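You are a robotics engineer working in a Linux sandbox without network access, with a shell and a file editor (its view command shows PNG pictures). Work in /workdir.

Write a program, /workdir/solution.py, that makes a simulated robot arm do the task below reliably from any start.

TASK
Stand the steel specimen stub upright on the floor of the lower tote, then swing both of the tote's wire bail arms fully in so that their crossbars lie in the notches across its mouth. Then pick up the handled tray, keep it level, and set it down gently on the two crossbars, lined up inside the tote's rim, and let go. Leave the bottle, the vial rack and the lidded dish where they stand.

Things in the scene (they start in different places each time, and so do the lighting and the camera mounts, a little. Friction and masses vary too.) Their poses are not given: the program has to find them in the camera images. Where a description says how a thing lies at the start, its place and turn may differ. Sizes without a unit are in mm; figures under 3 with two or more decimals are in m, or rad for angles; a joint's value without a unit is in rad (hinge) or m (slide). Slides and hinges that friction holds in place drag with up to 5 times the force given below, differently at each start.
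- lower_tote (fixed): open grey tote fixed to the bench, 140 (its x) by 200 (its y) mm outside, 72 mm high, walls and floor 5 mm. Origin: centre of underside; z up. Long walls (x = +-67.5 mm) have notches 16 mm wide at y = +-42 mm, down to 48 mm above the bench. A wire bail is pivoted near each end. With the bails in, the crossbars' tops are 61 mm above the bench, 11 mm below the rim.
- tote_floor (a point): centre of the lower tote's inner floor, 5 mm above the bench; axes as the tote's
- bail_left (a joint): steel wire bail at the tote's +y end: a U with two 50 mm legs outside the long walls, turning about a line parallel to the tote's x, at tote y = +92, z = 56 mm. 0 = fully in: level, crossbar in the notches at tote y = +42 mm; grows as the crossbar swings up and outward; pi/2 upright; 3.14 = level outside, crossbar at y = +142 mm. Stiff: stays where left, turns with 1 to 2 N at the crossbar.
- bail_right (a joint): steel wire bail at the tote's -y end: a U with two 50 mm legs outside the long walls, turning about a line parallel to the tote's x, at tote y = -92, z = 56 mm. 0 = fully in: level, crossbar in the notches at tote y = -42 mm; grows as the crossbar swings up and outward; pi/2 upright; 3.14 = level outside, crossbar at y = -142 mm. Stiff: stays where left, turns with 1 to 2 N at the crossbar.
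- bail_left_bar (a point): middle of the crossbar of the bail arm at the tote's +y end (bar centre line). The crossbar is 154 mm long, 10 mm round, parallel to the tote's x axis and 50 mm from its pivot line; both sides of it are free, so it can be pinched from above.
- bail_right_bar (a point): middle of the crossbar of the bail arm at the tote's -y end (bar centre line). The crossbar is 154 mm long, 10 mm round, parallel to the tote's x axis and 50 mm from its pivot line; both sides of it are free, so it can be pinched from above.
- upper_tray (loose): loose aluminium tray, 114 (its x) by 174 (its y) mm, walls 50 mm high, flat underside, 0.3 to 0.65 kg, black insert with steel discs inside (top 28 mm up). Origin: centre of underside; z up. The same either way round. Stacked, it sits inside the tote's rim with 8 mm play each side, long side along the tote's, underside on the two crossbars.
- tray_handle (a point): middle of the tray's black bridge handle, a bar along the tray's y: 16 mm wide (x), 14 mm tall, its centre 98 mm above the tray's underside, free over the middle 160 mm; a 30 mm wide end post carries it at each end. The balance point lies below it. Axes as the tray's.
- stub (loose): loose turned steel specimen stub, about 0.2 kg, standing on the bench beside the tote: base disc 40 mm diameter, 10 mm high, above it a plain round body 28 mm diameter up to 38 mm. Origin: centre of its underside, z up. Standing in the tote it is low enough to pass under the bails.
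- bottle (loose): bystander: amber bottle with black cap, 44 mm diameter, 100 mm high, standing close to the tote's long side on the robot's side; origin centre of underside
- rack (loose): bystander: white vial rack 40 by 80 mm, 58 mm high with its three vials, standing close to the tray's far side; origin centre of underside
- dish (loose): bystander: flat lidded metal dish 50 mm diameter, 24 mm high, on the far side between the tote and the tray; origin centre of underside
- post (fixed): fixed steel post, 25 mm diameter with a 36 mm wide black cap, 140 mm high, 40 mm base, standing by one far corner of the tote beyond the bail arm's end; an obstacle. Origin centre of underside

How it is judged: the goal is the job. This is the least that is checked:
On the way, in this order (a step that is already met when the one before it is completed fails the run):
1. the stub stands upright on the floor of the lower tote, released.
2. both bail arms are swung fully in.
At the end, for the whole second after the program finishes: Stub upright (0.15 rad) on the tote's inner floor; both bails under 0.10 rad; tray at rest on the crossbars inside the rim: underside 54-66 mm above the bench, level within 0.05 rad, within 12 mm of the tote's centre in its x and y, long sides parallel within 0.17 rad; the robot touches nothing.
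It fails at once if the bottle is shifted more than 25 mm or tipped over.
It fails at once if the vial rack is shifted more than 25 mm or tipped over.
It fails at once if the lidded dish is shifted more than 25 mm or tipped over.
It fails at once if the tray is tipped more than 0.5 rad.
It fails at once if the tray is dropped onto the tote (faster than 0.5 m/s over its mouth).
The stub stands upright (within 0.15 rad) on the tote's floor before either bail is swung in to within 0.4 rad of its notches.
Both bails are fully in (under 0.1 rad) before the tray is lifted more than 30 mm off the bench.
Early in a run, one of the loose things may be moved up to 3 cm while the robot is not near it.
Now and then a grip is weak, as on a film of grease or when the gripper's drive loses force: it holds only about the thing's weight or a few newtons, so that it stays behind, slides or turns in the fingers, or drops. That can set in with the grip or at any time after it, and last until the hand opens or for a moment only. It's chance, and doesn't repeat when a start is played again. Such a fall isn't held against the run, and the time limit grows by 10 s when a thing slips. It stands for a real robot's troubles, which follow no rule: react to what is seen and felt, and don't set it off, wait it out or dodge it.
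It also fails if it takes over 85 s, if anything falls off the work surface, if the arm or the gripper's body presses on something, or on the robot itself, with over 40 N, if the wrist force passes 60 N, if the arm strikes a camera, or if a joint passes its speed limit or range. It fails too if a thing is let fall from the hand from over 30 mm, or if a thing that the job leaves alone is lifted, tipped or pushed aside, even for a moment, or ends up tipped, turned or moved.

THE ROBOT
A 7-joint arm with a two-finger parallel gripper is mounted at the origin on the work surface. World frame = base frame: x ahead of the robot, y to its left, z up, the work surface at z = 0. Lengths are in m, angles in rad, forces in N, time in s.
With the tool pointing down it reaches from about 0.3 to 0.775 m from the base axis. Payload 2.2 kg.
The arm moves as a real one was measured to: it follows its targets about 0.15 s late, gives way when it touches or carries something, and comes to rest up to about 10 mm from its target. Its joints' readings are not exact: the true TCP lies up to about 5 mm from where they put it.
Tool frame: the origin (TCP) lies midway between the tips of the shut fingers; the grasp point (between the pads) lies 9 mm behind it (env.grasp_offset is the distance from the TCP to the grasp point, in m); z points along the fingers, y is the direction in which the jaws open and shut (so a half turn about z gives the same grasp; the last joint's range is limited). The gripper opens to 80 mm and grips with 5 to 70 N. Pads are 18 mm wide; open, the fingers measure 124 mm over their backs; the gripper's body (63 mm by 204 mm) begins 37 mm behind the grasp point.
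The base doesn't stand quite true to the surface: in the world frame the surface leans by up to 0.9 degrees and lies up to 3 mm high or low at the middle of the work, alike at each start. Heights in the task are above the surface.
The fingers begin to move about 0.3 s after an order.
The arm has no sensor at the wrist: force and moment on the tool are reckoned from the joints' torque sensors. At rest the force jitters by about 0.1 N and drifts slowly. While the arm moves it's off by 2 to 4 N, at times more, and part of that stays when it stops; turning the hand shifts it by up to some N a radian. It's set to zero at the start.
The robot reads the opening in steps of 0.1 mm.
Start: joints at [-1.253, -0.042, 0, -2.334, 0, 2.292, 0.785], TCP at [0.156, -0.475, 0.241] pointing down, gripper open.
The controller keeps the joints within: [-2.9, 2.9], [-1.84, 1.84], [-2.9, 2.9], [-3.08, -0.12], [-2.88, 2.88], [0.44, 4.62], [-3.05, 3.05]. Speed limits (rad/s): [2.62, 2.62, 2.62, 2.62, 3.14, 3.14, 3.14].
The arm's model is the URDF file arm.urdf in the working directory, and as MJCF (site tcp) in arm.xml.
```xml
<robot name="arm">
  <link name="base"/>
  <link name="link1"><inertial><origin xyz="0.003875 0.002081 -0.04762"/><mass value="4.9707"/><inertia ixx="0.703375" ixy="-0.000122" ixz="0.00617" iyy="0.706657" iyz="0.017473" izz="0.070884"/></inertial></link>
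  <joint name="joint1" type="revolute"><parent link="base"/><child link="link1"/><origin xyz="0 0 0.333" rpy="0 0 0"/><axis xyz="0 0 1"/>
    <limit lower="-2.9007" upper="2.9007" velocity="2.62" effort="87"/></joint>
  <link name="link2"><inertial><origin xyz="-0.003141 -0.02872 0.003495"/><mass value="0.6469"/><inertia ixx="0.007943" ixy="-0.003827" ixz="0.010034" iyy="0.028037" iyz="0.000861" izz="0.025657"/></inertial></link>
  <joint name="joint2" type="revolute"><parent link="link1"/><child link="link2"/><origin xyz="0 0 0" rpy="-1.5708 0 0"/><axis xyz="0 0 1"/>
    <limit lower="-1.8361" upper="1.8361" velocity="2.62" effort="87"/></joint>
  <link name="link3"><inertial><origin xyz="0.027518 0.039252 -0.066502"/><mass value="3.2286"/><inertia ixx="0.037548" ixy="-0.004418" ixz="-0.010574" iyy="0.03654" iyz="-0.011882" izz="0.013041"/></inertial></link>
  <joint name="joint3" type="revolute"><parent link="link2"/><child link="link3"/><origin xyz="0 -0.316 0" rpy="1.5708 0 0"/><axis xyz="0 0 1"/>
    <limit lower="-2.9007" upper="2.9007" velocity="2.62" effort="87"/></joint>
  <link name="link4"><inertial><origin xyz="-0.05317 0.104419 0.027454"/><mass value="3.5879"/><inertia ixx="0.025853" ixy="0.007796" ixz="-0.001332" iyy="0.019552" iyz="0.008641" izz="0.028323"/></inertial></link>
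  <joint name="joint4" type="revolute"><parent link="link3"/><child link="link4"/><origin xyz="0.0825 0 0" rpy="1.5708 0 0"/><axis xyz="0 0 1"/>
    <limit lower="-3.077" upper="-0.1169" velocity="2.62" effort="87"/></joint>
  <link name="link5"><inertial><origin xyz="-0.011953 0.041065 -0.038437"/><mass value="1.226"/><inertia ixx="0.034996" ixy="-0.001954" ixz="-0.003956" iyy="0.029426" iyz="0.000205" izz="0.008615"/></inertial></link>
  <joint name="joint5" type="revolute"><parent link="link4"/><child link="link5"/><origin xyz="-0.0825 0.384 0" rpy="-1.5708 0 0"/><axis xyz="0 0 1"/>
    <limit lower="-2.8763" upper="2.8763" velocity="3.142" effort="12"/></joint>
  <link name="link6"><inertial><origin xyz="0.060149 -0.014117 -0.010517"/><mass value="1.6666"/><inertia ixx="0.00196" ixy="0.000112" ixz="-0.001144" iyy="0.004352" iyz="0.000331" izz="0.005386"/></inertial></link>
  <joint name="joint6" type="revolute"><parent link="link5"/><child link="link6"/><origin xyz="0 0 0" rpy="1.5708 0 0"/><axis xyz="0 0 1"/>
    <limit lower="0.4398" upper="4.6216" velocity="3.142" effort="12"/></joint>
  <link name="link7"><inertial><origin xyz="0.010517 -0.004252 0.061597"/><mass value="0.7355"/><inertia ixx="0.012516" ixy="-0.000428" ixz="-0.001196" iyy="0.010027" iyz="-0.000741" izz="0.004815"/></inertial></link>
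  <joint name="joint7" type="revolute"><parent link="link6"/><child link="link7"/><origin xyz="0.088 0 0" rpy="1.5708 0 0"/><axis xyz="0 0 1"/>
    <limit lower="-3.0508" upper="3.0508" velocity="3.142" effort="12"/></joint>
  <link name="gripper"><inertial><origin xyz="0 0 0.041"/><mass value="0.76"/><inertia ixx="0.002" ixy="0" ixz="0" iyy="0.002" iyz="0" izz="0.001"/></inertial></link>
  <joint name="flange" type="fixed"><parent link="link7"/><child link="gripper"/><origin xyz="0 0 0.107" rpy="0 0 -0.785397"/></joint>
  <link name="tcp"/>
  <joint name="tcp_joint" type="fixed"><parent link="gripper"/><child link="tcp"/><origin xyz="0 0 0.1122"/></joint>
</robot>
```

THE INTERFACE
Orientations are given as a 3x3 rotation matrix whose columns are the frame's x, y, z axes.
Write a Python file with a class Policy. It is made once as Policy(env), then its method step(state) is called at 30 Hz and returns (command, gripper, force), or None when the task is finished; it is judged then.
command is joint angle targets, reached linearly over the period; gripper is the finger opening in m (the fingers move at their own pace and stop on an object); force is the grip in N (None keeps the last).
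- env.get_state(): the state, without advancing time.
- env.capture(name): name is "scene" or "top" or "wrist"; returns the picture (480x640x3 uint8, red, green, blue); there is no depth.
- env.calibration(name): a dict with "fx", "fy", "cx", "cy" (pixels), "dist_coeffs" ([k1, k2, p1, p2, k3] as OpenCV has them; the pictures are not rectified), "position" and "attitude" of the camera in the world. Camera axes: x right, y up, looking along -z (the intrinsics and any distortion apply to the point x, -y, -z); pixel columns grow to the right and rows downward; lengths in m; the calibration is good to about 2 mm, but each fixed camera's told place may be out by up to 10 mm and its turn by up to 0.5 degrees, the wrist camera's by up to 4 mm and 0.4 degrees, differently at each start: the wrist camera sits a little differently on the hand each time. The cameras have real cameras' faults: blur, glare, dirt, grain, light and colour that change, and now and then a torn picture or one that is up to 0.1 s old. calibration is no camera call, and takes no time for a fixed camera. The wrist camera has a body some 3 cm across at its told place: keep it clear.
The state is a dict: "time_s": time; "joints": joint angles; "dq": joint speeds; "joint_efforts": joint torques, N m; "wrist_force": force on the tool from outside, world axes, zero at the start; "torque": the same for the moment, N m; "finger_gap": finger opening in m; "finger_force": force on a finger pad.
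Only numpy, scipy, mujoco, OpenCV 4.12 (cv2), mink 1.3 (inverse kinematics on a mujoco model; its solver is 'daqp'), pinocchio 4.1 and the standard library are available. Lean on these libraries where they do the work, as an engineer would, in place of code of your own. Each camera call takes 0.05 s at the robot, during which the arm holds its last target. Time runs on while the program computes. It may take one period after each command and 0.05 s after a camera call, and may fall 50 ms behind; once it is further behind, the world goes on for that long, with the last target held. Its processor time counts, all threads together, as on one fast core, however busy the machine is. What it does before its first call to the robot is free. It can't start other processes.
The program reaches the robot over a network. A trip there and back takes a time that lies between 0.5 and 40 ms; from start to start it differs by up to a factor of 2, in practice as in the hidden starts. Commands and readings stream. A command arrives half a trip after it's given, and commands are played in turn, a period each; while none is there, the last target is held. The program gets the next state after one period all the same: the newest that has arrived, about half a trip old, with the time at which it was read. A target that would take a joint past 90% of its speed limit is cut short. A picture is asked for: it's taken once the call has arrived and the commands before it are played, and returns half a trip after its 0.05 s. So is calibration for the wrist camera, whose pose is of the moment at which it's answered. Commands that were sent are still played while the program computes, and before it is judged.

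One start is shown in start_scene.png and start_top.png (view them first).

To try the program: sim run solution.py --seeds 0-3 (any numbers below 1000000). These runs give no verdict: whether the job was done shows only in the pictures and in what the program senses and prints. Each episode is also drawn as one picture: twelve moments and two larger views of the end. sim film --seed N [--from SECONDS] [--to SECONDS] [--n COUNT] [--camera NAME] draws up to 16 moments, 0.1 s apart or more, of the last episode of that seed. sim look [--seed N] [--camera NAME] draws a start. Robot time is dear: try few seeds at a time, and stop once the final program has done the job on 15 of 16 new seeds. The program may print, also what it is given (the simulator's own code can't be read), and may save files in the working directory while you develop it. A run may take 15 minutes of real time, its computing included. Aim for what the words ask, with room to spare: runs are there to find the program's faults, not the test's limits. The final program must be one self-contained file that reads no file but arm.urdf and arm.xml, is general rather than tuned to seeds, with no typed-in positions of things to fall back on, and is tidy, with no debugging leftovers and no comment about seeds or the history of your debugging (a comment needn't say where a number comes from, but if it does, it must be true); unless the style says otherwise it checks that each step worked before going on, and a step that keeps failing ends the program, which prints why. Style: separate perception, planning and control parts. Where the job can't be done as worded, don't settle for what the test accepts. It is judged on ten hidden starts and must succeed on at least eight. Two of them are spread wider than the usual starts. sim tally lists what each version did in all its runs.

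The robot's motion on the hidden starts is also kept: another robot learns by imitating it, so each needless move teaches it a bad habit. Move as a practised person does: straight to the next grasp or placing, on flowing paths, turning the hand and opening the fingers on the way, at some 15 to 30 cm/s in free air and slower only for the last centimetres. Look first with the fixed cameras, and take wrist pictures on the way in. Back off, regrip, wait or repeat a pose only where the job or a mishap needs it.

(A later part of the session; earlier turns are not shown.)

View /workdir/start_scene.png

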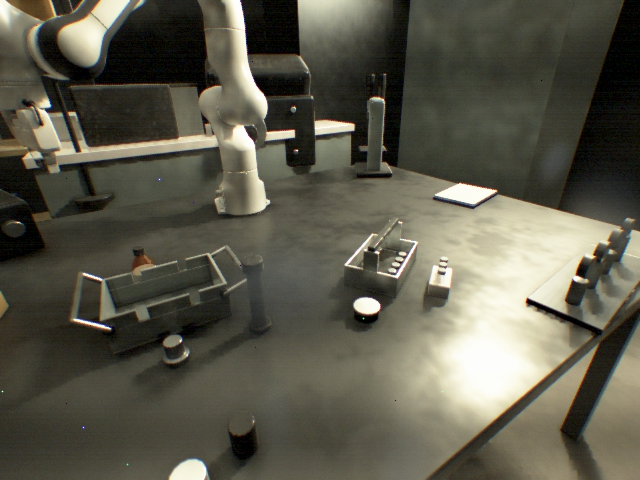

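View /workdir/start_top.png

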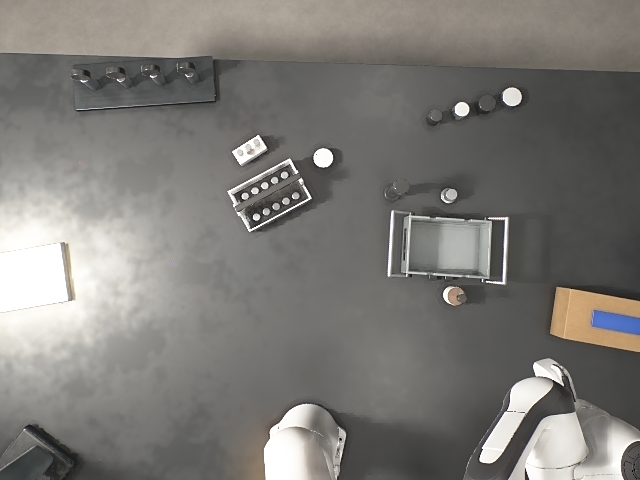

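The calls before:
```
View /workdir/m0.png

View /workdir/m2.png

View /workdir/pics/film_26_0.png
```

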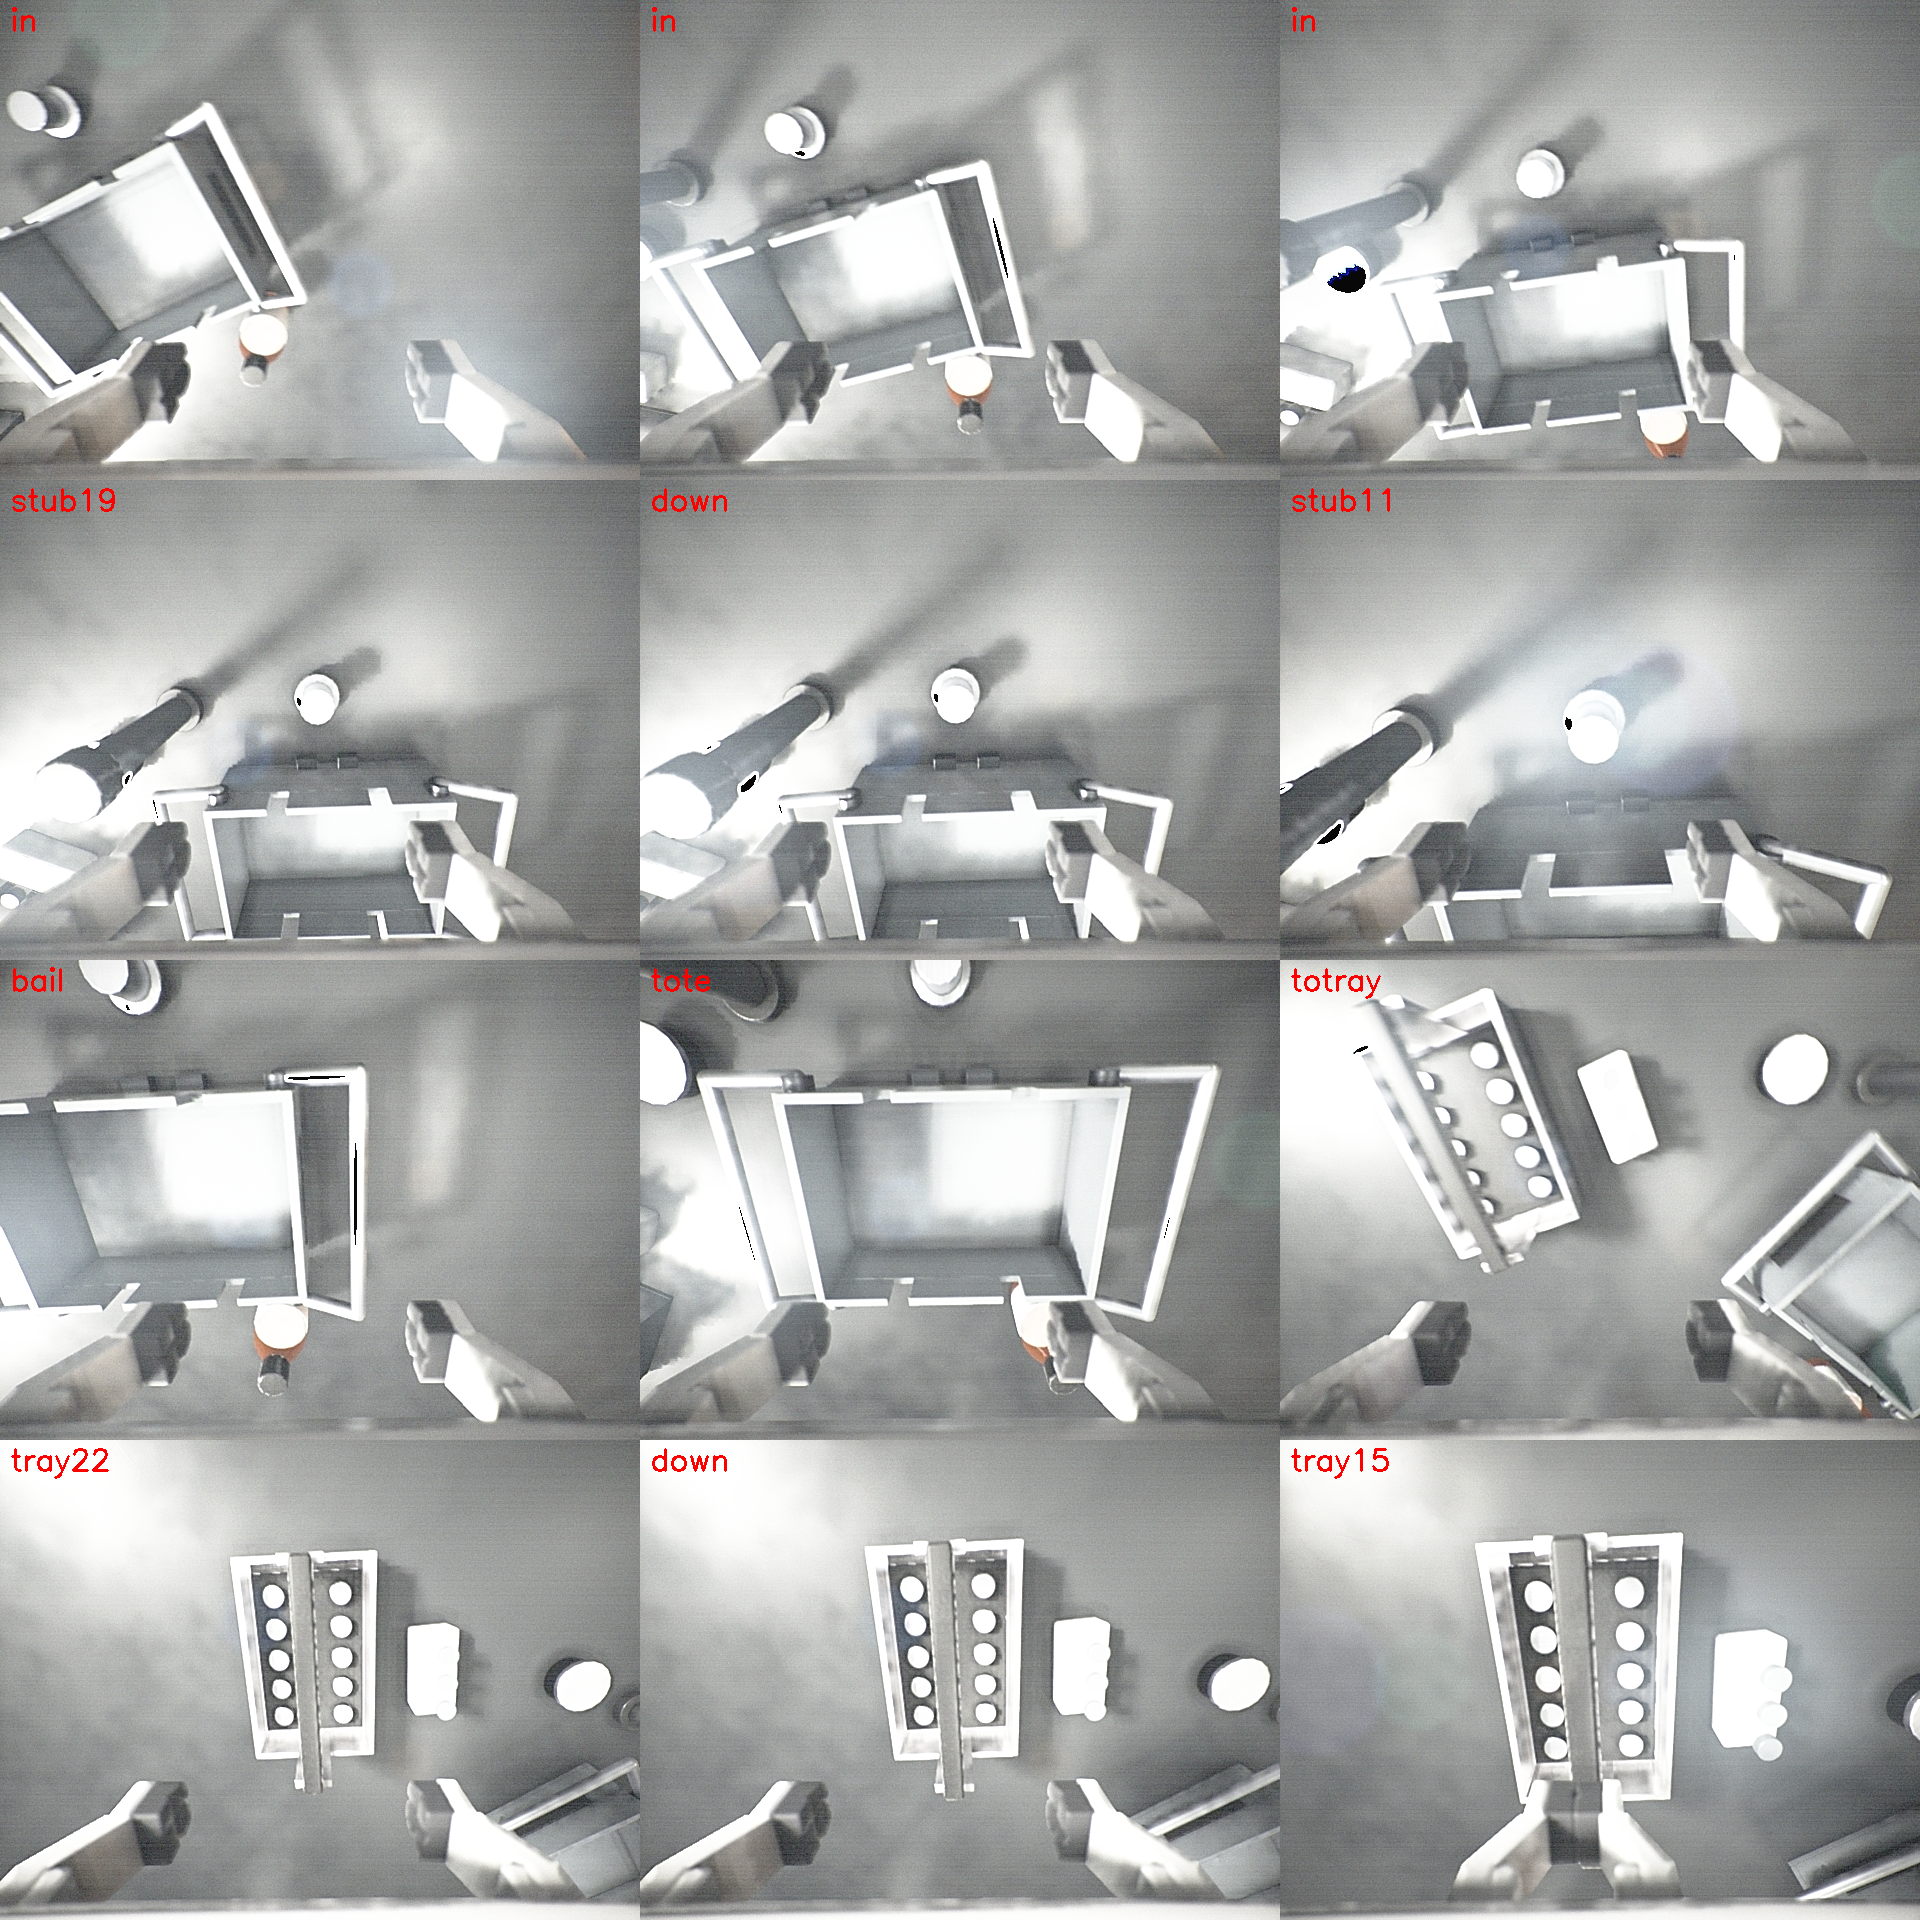

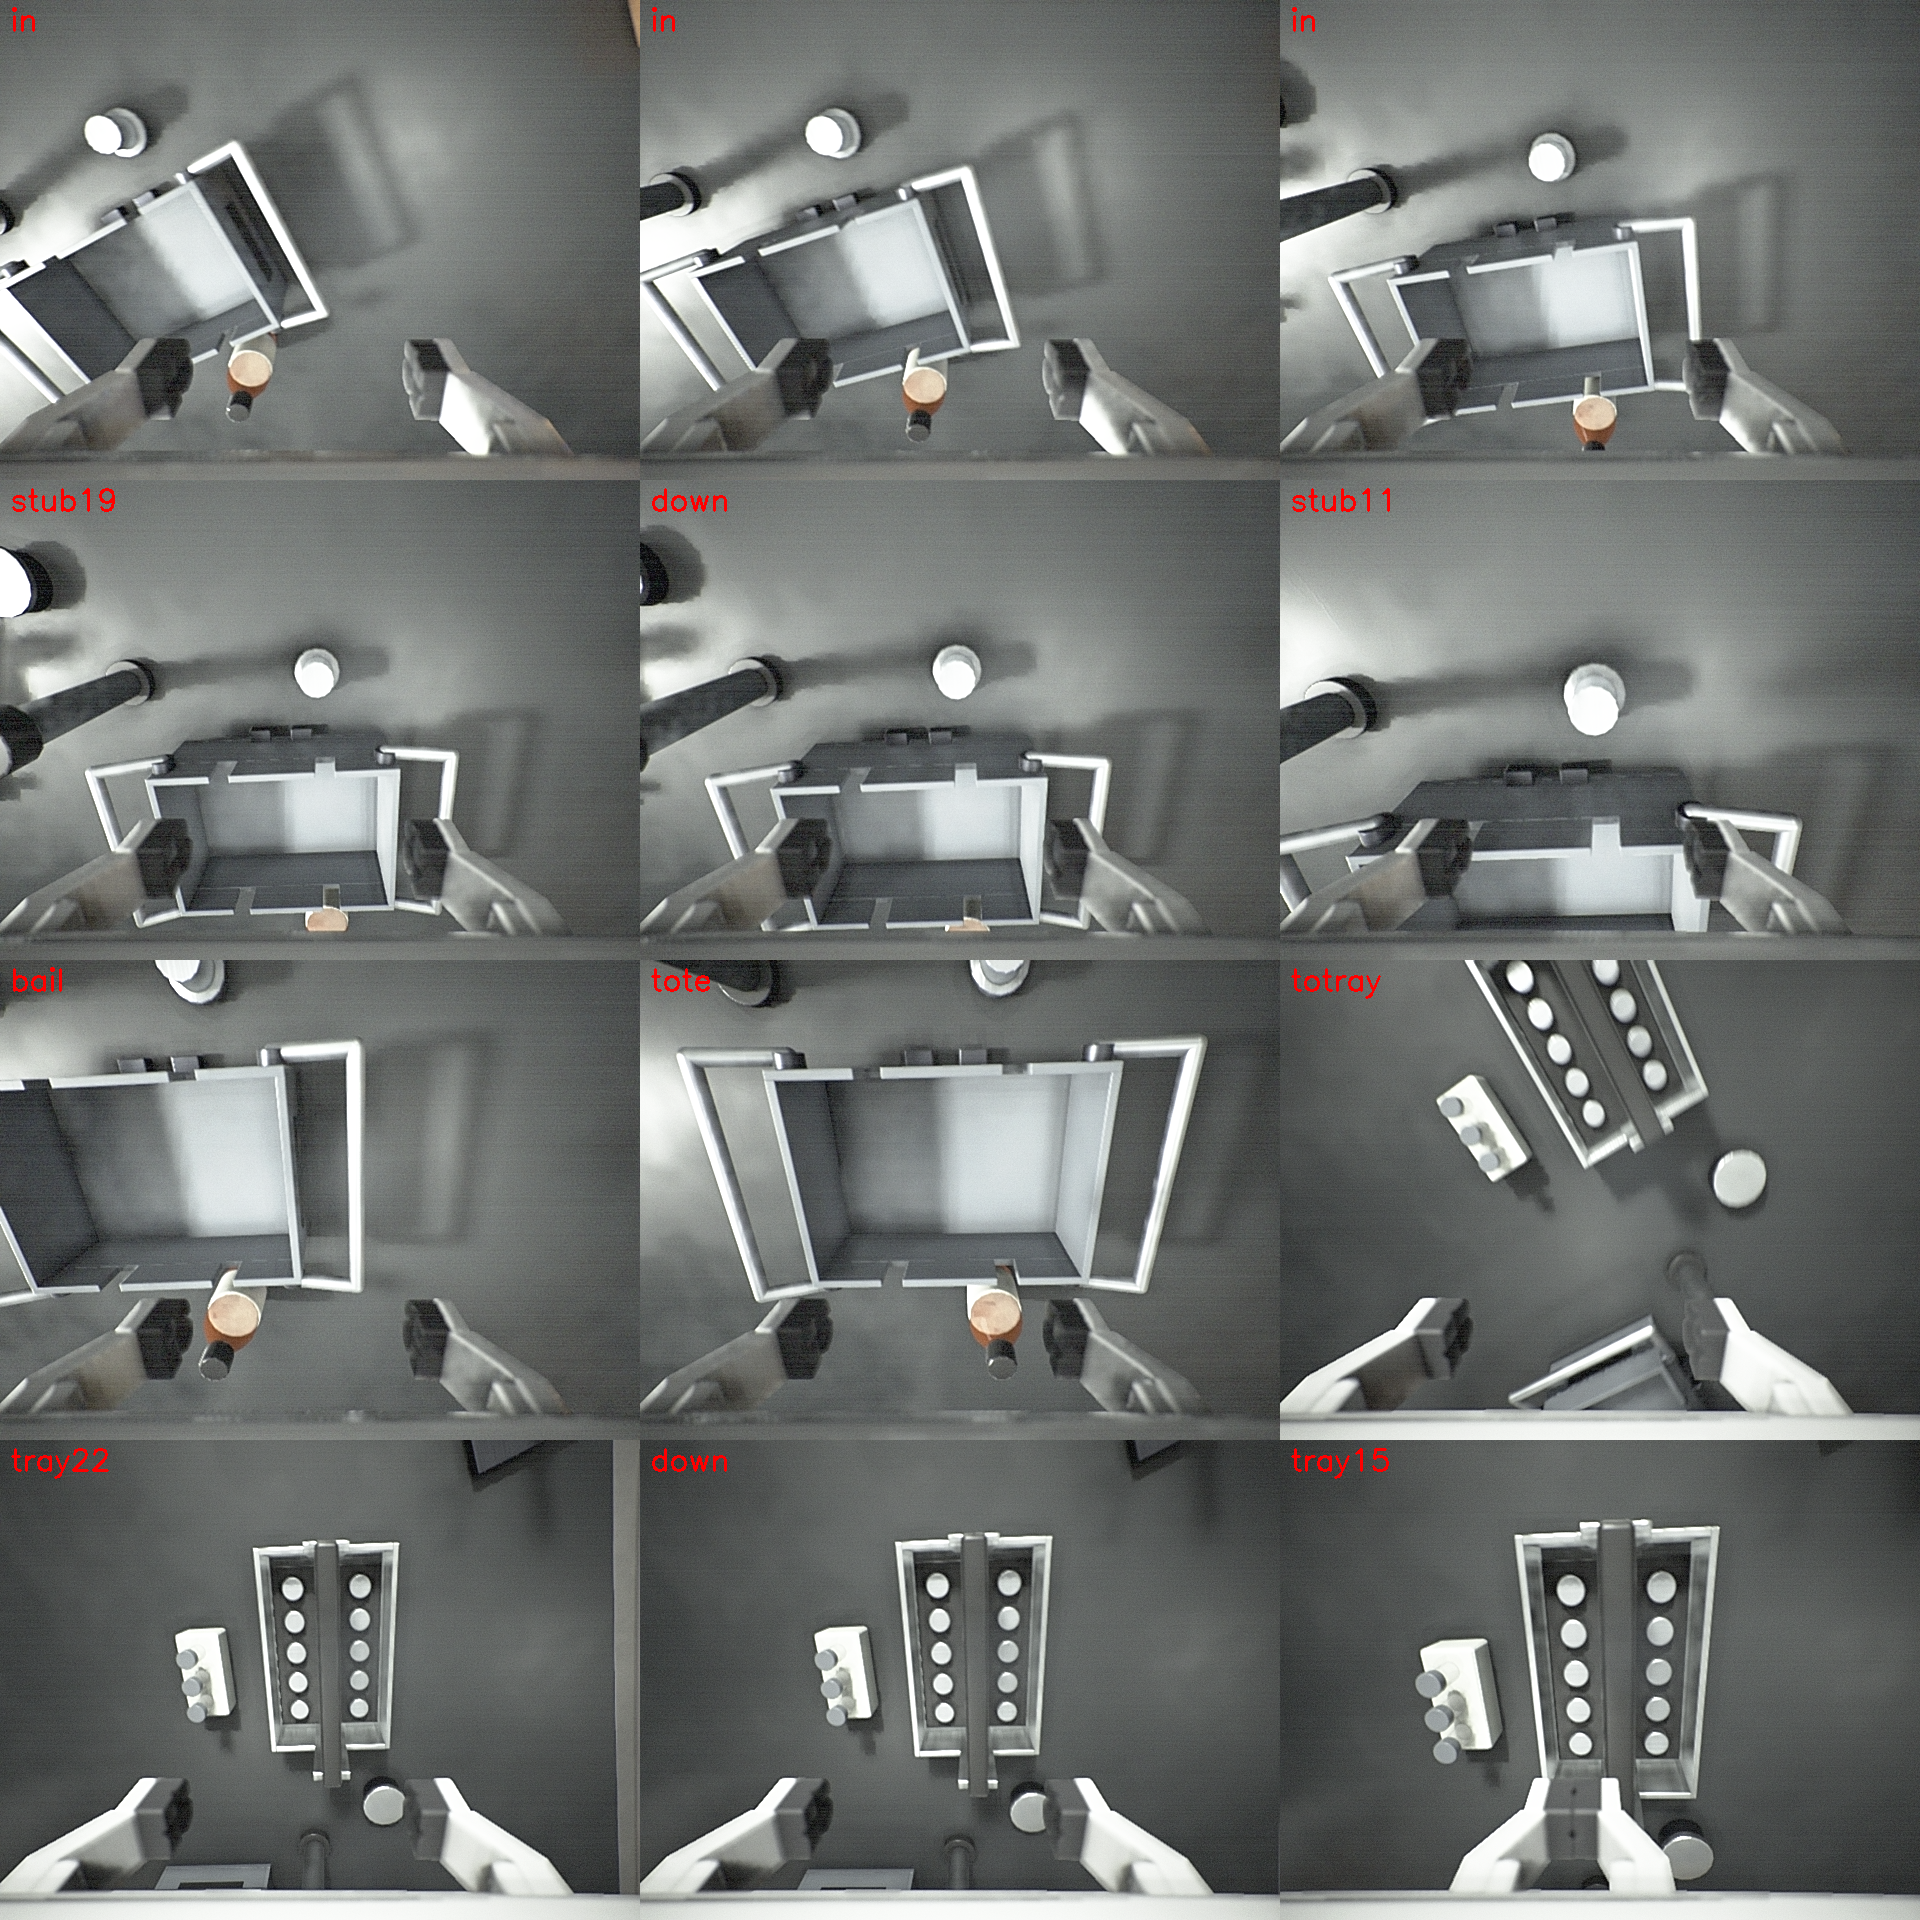

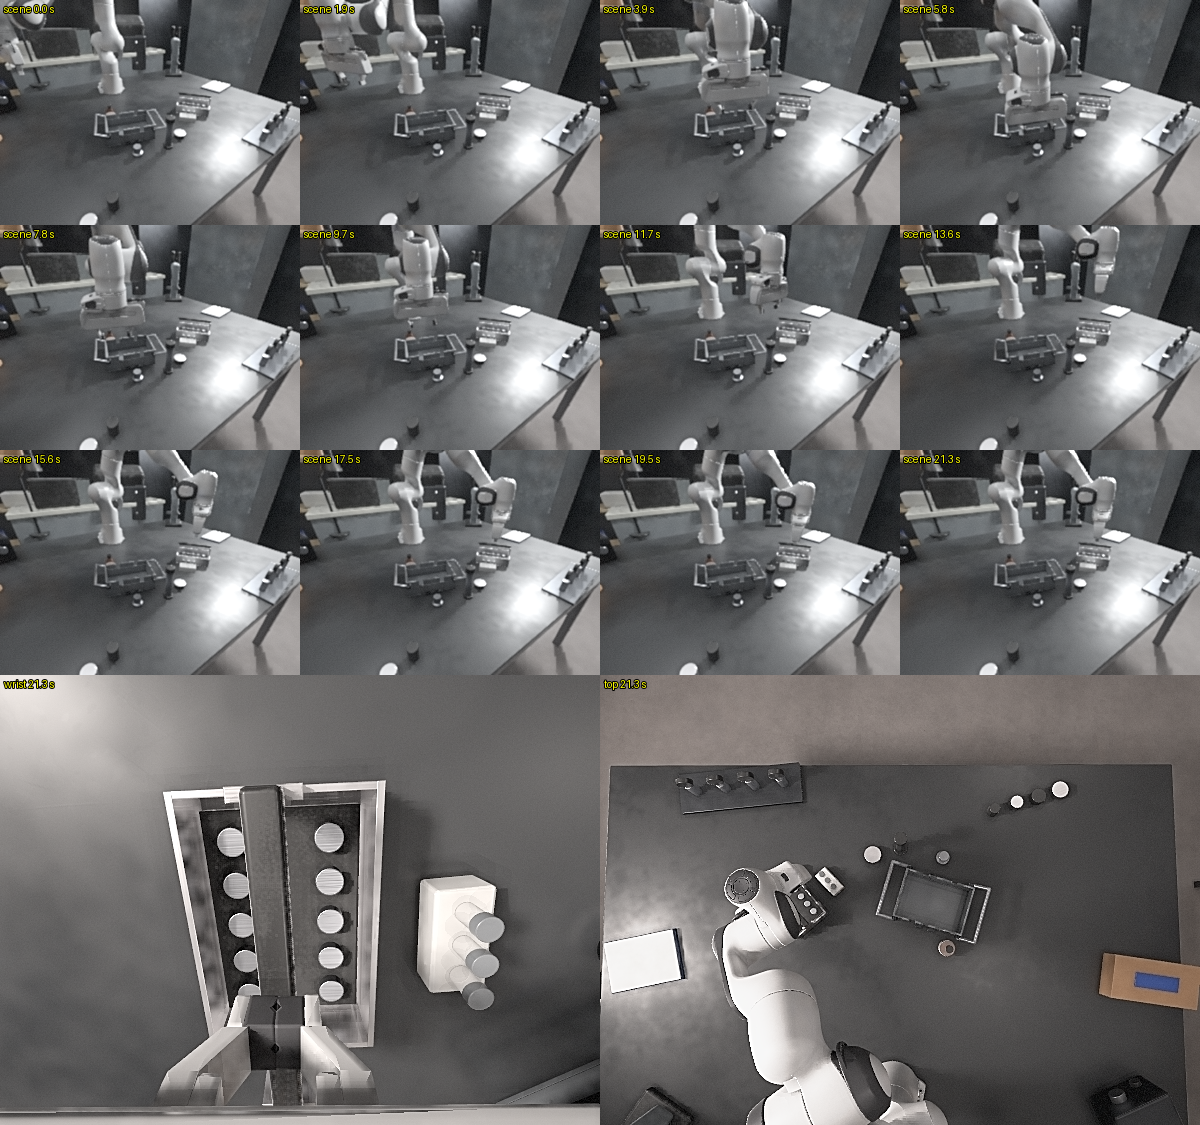

